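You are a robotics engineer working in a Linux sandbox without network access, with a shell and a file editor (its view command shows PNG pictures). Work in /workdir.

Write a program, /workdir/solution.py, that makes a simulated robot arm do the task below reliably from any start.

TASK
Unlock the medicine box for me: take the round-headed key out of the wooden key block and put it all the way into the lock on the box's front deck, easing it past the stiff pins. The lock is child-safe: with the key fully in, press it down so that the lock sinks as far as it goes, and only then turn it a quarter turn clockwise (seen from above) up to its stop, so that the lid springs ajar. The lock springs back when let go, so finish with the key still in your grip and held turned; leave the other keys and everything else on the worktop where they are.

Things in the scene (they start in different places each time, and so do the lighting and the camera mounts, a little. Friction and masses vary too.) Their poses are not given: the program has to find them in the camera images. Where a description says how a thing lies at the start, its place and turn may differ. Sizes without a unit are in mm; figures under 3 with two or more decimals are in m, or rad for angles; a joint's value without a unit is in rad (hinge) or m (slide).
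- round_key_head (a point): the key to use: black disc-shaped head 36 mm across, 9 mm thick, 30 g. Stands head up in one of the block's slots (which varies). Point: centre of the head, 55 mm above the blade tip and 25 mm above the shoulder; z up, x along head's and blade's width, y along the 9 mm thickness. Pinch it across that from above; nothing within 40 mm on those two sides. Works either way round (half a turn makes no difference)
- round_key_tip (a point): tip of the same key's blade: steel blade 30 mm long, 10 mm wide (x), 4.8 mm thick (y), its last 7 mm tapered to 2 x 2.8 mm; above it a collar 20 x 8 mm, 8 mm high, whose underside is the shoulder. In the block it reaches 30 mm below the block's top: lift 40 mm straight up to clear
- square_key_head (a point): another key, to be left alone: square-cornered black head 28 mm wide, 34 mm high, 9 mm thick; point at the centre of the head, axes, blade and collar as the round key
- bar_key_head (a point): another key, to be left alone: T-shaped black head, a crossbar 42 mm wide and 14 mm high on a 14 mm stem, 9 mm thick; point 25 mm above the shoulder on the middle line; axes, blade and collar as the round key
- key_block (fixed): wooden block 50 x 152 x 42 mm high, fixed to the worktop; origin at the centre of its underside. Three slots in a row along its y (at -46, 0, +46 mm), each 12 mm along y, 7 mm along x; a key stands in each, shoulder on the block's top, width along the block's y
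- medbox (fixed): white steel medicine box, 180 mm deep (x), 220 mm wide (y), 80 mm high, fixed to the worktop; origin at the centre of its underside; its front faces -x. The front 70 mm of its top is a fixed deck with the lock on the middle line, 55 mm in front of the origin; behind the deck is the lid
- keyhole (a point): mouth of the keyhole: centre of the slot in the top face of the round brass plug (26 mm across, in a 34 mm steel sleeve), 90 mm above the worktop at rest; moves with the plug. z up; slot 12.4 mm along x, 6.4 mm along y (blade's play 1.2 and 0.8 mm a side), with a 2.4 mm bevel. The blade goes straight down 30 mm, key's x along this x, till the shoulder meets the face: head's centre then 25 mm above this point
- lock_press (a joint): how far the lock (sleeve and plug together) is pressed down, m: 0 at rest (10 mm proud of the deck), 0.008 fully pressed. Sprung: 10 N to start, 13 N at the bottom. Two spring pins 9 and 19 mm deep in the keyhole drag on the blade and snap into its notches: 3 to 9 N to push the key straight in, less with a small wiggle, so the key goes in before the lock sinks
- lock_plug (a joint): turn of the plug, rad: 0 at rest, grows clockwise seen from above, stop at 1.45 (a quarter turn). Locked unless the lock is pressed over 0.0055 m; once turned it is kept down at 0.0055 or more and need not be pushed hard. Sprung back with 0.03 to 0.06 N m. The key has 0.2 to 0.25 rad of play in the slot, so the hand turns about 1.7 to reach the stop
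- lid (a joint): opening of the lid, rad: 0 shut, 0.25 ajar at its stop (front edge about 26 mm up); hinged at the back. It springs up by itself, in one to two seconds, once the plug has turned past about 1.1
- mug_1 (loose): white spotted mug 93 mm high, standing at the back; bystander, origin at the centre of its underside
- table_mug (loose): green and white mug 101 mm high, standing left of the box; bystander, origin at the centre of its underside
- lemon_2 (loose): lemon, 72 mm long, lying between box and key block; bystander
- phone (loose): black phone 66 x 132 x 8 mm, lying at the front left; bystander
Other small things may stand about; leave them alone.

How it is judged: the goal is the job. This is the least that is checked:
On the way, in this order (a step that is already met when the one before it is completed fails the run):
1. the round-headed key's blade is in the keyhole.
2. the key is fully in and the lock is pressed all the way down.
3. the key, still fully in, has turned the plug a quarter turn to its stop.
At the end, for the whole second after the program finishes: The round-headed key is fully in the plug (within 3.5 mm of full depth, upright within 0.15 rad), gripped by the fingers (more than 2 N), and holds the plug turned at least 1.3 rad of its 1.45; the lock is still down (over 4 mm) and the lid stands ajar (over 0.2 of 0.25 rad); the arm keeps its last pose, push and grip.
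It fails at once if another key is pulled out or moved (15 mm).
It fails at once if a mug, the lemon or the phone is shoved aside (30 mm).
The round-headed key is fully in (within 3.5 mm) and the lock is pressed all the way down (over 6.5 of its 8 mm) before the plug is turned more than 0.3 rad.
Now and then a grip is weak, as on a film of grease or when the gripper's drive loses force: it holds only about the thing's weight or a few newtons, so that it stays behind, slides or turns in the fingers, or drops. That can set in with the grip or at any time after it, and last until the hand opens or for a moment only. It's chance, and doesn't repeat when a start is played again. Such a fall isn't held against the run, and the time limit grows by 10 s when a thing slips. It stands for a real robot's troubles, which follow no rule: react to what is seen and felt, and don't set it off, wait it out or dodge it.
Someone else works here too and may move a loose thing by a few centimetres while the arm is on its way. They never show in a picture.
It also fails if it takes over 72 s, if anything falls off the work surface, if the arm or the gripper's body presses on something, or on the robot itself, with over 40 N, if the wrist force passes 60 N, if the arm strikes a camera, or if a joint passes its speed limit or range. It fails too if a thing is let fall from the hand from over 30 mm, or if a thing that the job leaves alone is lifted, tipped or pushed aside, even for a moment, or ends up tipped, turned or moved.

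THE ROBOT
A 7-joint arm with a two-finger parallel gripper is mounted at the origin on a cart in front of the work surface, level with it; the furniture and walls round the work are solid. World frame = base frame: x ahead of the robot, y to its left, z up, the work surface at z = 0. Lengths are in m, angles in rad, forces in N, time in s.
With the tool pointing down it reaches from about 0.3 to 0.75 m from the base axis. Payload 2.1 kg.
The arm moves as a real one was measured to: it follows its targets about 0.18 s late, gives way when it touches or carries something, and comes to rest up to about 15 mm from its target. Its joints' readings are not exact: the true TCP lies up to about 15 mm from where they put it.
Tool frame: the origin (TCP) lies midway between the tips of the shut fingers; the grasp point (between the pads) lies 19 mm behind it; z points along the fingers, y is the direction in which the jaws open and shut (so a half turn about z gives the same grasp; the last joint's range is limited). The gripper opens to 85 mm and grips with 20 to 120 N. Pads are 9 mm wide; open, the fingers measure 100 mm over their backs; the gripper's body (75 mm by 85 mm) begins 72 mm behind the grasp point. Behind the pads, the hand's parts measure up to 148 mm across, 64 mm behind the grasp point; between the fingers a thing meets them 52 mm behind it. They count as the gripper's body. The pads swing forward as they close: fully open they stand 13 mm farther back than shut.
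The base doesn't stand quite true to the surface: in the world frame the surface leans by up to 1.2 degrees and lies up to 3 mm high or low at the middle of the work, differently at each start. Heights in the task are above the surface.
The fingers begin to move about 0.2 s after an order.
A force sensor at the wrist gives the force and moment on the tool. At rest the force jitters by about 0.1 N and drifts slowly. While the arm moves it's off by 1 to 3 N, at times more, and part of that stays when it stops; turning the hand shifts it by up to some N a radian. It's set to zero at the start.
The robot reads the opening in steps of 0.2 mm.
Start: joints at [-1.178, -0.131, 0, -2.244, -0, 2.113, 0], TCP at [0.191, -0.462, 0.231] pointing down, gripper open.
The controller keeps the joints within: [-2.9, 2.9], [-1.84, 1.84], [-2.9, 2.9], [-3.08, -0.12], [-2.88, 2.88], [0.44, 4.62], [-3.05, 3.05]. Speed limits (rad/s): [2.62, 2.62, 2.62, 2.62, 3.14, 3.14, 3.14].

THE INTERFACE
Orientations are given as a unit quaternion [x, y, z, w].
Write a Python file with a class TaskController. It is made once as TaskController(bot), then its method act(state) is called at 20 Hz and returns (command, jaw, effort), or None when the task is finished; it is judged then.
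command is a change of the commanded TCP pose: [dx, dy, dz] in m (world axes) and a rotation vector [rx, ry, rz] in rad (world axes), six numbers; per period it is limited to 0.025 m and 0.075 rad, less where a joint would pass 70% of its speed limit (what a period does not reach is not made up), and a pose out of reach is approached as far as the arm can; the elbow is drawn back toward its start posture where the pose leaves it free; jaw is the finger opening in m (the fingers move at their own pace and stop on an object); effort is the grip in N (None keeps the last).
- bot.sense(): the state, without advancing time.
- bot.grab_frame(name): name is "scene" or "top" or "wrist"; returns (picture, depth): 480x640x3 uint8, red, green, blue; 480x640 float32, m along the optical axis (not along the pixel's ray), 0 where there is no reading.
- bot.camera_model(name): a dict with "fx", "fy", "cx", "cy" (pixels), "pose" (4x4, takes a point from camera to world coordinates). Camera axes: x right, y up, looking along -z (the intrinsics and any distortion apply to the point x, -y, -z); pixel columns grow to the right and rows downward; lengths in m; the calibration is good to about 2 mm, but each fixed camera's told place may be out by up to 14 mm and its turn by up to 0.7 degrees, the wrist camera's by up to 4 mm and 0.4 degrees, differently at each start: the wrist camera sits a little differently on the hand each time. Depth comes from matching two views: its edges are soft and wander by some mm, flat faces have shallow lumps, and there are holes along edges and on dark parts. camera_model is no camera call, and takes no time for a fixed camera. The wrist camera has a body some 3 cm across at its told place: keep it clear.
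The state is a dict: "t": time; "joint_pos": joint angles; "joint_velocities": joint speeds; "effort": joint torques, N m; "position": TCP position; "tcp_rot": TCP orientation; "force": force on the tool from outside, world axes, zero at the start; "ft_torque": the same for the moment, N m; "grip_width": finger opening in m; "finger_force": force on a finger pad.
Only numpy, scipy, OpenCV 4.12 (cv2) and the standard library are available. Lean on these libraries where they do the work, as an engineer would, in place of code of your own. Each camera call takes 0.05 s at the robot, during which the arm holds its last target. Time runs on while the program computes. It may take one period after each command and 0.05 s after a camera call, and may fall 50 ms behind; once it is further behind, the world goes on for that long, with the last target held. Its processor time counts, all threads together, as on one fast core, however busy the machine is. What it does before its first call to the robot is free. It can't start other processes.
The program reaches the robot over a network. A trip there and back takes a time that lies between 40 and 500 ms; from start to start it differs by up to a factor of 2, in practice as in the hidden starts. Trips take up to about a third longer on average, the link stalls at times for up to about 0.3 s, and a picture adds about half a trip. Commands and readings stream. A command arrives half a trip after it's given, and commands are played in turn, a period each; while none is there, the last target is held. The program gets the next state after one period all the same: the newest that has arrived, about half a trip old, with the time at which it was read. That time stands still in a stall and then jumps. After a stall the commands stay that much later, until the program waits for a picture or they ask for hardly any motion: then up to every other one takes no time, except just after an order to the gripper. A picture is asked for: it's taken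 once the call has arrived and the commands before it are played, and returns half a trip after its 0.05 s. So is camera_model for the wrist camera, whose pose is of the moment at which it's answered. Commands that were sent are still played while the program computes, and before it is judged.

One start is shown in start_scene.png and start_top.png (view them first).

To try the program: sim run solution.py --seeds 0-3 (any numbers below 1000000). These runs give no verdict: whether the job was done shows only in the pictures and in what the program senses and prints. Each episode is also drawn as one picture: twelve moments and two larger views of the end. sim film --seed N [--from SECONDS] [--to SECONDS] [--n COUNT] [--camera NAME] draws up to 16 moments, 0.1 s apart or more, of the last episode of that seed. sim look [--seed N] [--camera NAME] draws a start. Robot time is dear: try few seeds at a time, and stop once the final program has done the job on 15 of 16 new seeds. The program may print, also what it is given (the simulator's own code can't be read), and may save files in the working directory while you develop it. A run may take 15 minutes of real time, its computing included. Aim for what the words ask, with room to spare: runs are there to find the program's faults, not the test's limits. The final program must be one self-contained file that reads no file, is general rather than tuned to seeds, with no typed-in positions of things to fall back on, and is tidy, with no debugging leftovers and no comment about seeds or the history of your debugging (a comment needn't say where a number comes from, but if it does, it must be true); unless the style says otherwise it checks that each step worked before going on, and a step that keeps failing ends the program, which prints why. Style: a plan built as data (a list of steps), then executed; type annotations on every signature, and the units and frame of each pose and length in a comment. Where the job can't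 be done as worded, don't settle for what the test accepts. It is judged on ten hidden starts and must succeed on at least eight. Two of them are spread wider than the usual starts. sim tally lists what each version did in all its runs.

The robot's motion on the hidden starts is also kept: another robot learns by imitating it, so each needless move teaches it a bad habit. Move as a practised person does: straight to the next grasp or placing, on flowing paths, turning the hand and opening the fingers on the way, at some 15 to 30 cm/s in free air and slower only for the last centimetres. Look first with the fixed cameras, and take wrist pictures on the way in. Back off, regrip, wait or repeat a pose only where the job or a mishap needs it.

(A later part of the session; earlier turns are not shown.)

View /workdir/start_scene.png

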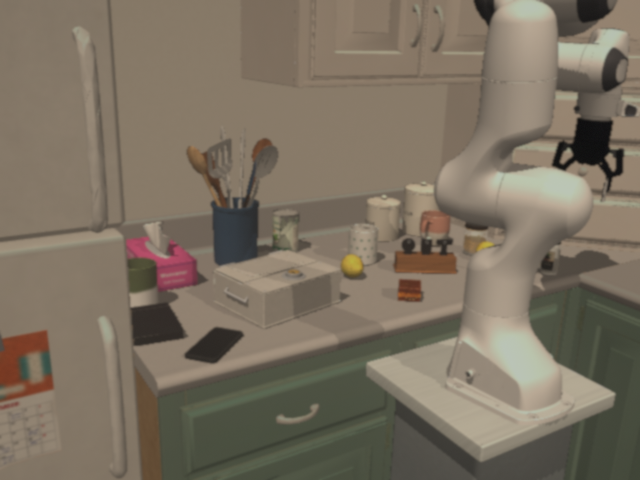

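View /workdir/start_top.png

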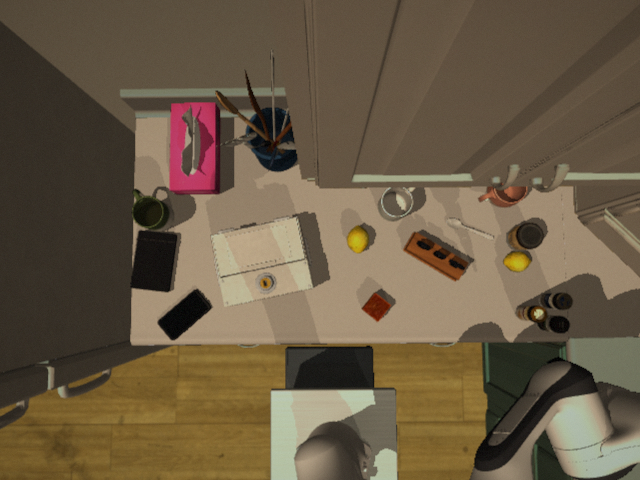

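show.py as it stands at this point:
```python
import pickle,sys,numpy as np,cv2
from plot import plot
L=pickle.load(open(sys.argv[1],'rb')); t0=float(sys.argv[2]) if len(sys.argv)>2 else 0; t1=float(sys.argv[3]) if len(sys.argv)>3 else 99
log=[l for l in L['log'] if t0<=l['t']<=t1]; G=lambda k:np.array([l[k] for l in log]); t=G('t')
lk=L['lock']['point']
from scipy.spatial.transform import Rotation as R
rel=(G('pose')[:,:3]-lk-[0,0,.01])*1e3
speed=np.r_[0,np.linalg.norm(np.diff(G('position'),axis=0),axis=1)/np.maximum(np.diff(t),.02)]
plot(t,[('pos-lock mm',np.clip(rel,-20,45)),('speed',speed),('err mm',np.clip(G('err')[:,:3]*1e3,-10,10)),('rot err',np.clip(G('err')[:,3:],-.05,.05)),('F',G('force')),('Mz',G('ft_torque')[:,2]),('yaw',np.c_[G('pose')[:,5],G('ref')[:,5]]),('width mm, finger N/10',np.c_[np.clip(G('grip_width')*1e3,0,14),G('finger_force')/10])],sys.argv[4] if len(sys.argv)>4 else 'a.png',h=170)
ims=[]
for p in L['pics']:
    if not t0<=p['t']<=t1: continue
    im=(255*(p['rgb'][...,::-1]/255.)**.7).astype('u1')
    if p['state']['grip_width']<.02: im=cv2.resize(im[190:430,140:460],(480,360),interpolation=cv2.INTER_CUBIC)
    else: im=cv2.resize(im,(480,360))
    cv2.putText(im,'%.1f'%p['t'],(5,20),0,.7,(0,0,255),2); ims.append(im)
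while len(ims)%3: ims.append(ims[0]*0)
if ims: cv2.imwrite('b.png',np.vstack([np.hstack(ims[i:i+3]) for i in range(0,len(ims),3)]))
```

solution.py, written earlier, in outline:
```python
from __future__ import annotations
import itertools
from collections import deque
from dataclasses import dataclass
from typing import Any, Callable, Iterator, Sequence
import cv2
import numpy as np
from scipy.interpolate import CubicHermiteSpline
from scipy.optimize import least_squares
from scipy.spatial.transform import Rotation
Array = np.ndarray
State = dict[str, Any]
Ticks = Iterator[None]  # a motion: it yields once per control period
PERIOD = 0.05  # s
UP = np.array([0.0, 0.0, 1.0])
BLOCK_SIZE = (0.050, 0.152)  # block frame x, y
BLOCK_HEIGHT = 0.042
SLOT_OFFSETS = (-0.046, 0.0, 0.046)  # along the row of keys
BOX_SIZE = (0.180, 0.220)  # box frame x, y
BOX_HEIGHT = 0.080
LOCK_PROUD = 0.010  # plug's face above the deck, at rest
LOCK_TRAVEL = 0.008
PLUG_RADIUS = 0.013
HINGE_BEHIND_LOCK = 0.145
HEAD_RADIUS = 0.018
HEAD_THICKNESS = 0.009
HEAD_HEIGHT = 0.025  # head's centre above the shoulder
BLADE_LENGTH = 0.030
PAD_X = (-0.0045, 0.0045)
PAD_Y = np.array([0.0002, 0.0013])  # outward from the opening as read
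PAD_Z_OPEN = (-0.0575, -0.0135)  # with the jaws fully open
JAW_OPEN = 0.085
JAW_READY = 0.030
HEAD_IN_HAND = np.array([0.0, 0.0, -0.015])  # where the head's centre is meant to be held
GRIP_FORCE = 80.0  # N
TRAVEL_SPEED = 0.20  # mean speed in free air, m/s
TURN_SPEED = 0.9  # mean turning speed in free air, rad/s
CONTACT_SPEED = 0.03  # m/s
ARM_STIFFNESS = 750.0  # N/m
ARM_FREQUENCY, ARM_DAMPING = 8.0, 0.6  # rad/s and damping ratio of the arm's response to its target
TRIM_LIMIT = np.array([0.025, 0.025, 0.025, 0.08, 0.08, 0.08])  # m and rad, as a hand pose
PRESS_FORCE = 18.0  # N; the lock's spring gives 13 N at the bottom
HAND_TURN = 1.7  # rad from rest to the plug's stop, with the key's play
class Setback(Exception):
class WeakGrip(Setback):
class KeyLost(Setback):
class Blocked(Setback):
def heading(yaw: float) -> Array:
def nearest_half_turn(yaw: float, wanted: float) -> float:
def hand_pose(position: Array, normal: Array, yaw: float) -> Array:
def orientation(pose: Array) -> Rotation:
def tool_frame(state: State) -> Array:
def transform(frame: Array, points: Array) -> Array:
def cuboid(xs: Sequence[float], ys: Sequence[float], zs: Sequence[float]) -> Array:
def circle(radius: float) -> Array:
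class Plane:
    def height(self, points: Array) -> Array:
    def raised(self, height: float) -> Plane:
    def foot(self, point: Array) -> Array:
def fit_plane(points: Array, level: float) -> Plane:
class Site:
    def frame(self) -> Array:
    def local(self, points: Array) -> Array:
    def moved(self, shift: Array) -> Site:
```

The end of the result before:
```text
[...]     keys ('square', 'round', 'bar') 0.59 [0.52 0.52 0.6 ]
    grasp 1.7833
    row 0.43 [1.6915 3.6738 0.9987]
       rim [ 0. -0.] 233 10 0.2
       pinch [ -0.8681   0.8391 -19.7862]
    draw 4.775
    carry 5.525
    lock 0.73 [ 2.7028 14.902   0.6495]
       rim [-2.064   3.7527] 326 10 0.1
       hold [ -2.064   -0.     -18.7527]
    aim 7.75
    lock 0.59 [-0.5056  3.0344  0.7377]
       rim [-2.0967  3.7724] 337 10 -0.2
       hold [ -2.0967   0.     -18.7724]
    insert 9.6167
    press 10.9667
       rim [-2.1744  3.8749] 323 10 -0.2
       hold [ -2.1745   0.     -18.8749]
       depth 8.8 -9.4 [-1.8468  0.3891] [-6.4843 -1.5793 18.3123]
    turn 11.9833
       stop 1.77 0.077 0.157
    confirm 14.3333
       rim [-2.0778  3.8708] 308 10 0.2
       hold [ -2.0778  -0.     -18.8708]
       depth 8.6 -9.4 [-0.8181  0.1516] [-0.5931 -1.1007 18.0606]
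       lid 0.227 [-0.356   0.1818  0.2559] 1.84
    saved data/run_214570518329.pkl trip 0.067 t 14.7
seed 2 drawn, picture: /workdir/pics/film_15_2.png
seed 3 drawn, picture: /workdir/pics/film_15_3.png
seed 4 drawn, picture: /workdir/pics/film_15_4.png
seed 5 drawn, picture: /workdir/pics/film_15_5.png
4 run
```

```bash
cd /workdir; python3 show.py data/run_214577678887.pkl 0 99 c.png; python3 show.py data/run_214580238870.pkl
```

View /workdir/a.png

View /workdir/c.png

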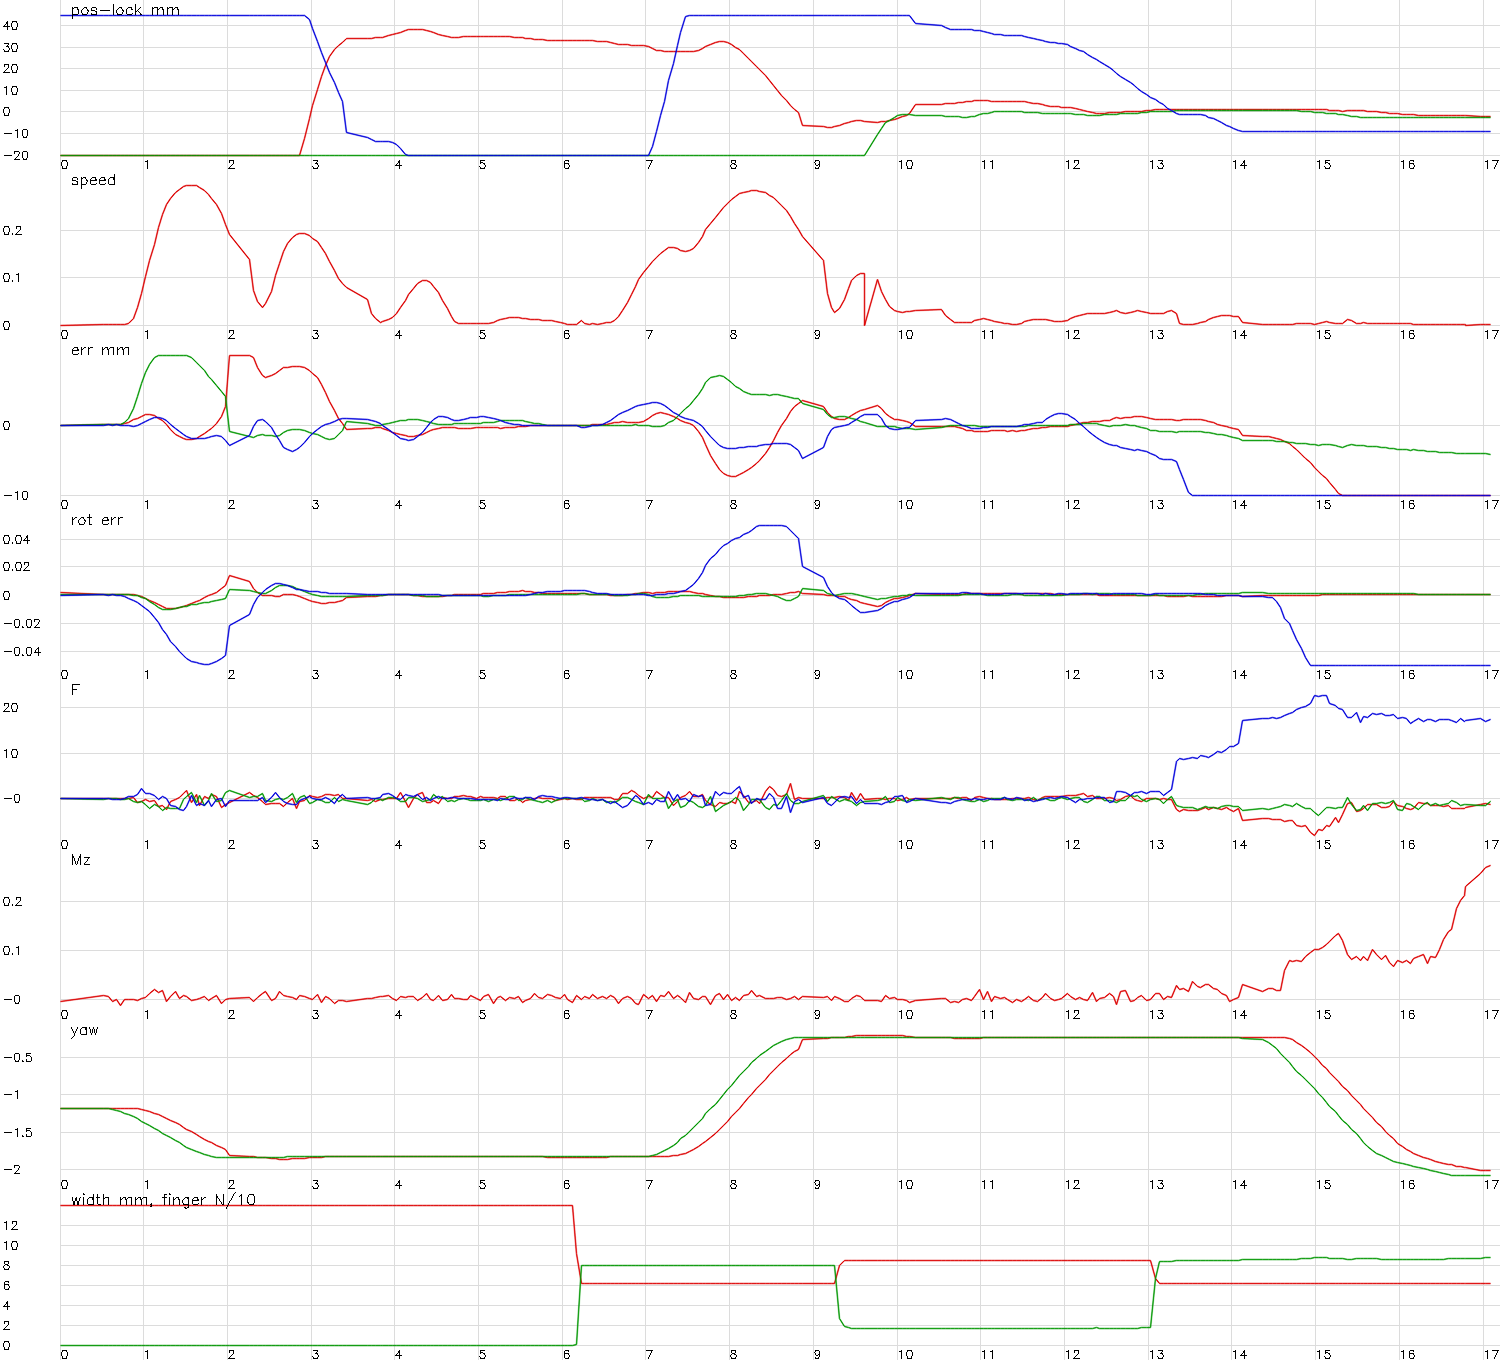

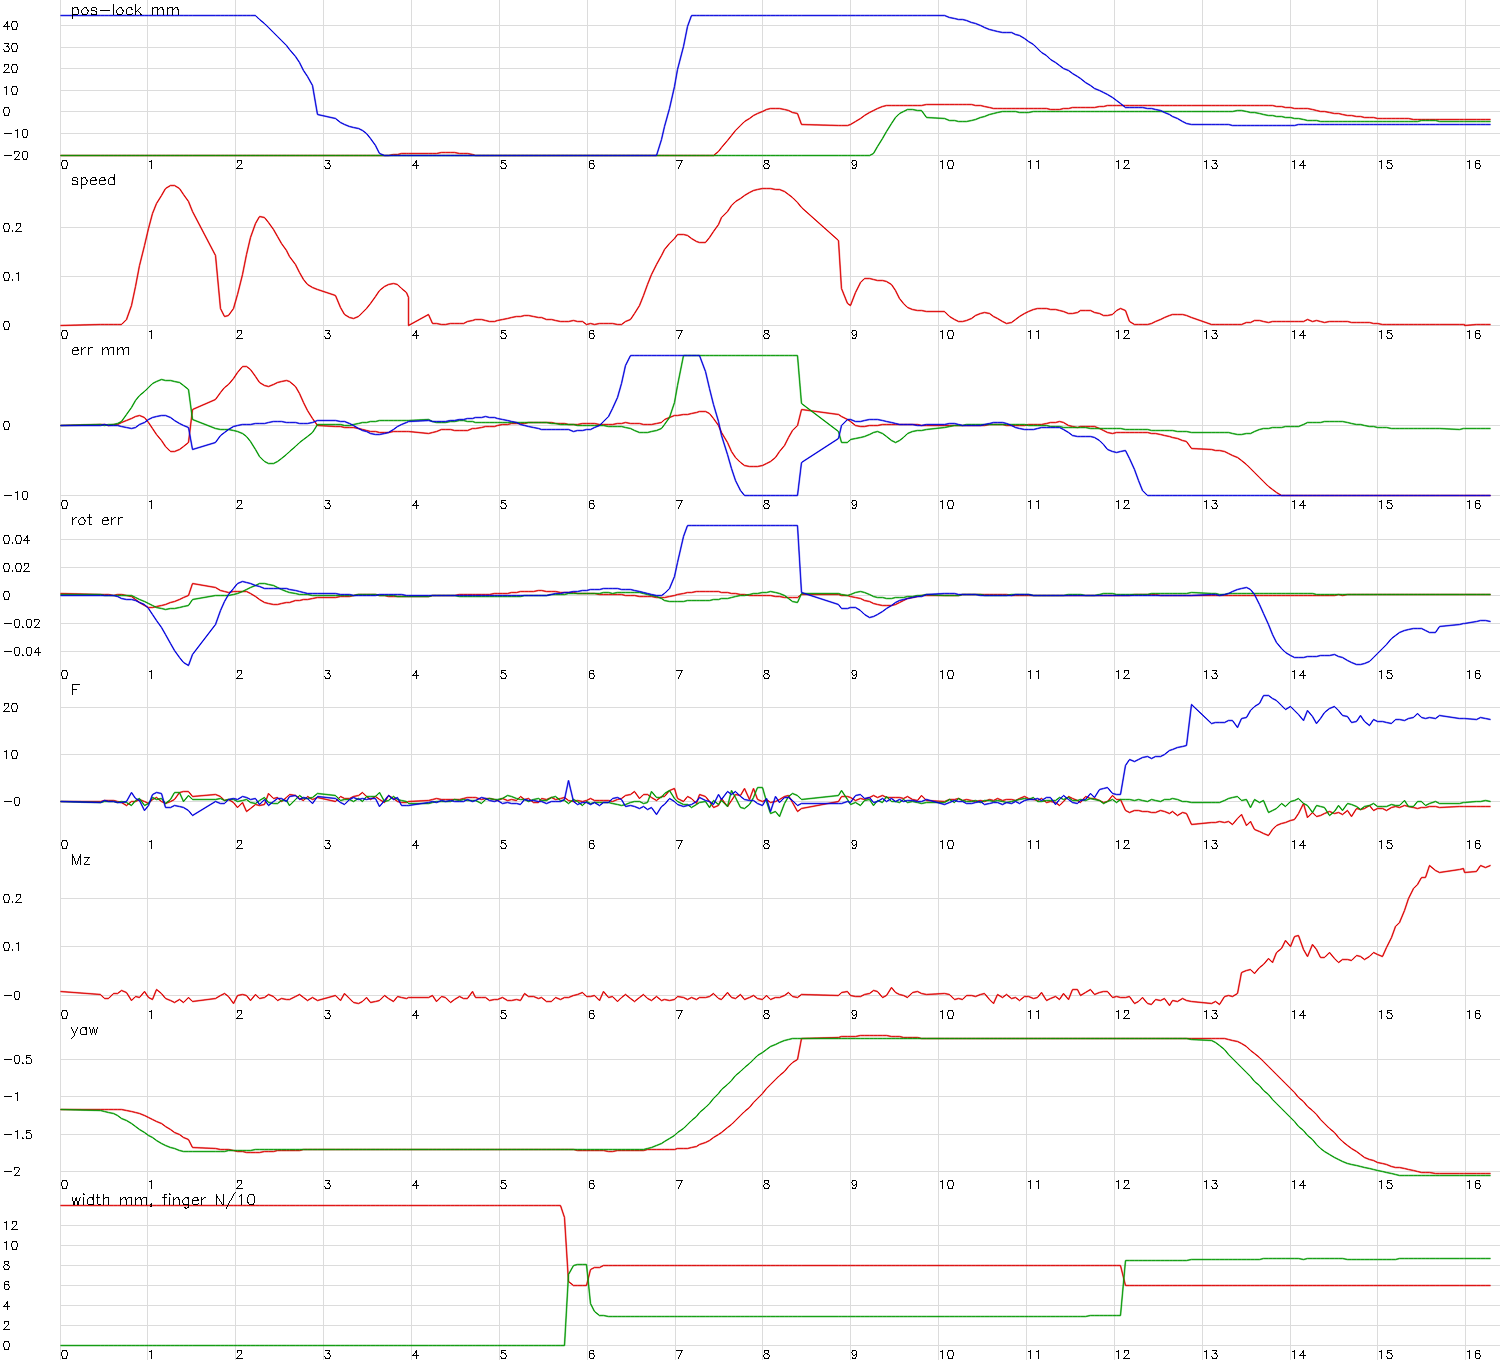

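```bash
cd /workdir; cat > v9.py <<'E'
import pickle,sys,glob,numpy as np,io,contextlib
from solution import *
np.set_printoptions(precision=3,suppress=True,linewidth=150)
for f in sorted(glob.glob('data/run_*')):
    L=pickle.load(open(f,'rb')); T=np.array([l['t'] for l in L['log']]); P=np.array([l['position'] for l in L['log']])
    p=L['pics'][2]; lock=Site(**L['lock'])
    v=View(p['rgb'],p['depth'],p['lens'],tool_frame(p['state'])@p['mount'])
    with contextlib.redirect_stdout(io.StringIO()): l=locate_lock(v,lock)
    ytrue=p['state']['position'][1]-(l.point-lock.point)[1]
    i=np.searchsorted(T,p['t']-1e-3)-1
    idx=np.r_[i-3:i+1,i+1:i+4]; tt=np.r_[T[i-3:i+1],p['t'],T[i+1:i+4]]; yy=np.r_[P[i-3:i+1,1],p['state']['position'][1],P[i+1:i+4,1]]
    from scipy.interpolate import PchipInterpolator as PC
    u,k=np.unique(tt,return_index=True); g=np.linspace(u[0],u[-1],500); tp=g[np.argmin(abs(PC(u,yy[k])(g)-ytrue))]
    print('gap %.3f age %.3f  share(lin) %.2f'%(p['t']-T[i],p['t']-tp,(p['state']['position'][1]-ytrue)/(p['state']['position'][1]-P[i,1])), 'travel',p['state']['position'][1]-P[i,1])
    G=lambda k:np.array([l[k] for l in L['log']])
    t1=T[np.argmax(G('force')[:,2]>7)]; m=(T>t1-1.2)&(T<t1+1.2); F=G('force')[m]; M=G('ft_torque')[m]
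    print('   My~Fx,Fz',np.linalg.lstsq(np.c_[F[:,0],F[:,2],np.ones(len(F))],M[:,1],rcond=None)[0],'Mx~Fy,Fz',np.linalg.lstsq(np.c_[F[:,1],F[:,2],np.ones(len(F))],M[:,0],rcond=None)[0])
E
python3 v9.py
```

```text
gap 0.183 age 0.069  share(lin) 0.34 travel 0.029743262756482883
   My~Fx,Fz [-0.176  0.038  0.137] Mx~Fy,Fz [ 0.101 -0.024  0.02 ]
gap 0.142 age 0.065  share(lin) 0.42 travel 0.0251417014860377
   My~Fx,Fz [-0.268  0.02  -0.416] Mx~Fy,Fz [ 0.037 -0.012 -0.262]
gap 0.225 age 0.079  share(lin) 0.30 travel 0.032056936614728845
   My~Fx,Fz [-0.066  0.061  0.007] Mx~Fy,Fz [ 0.07  -0.004  0.013]
gap 0.233 age 0.066  share(lin) 0.25 travel 0.02961190101082857
   My~Fx,Fz [-0.206  0.033  0.119] Mx~Fy,Fz [ 0.071 -0.014  0.109]
gap 0.367 age 0.074  share(lin) 0.15 travel 0.06431812930465185
   My~Fx,Fz [-0.076  0.067  0.064] Mx~Fy,Fz [ 0.03  -0.008  0.069]
gap 0.192 age 0.084  share(lin) 0.38 travel 0.027680247980906736
   My~Fx,Fz [-0.107  0.057  0.046] Mx~Fy,Fz [ 0.108 -0.027  0.036]
```

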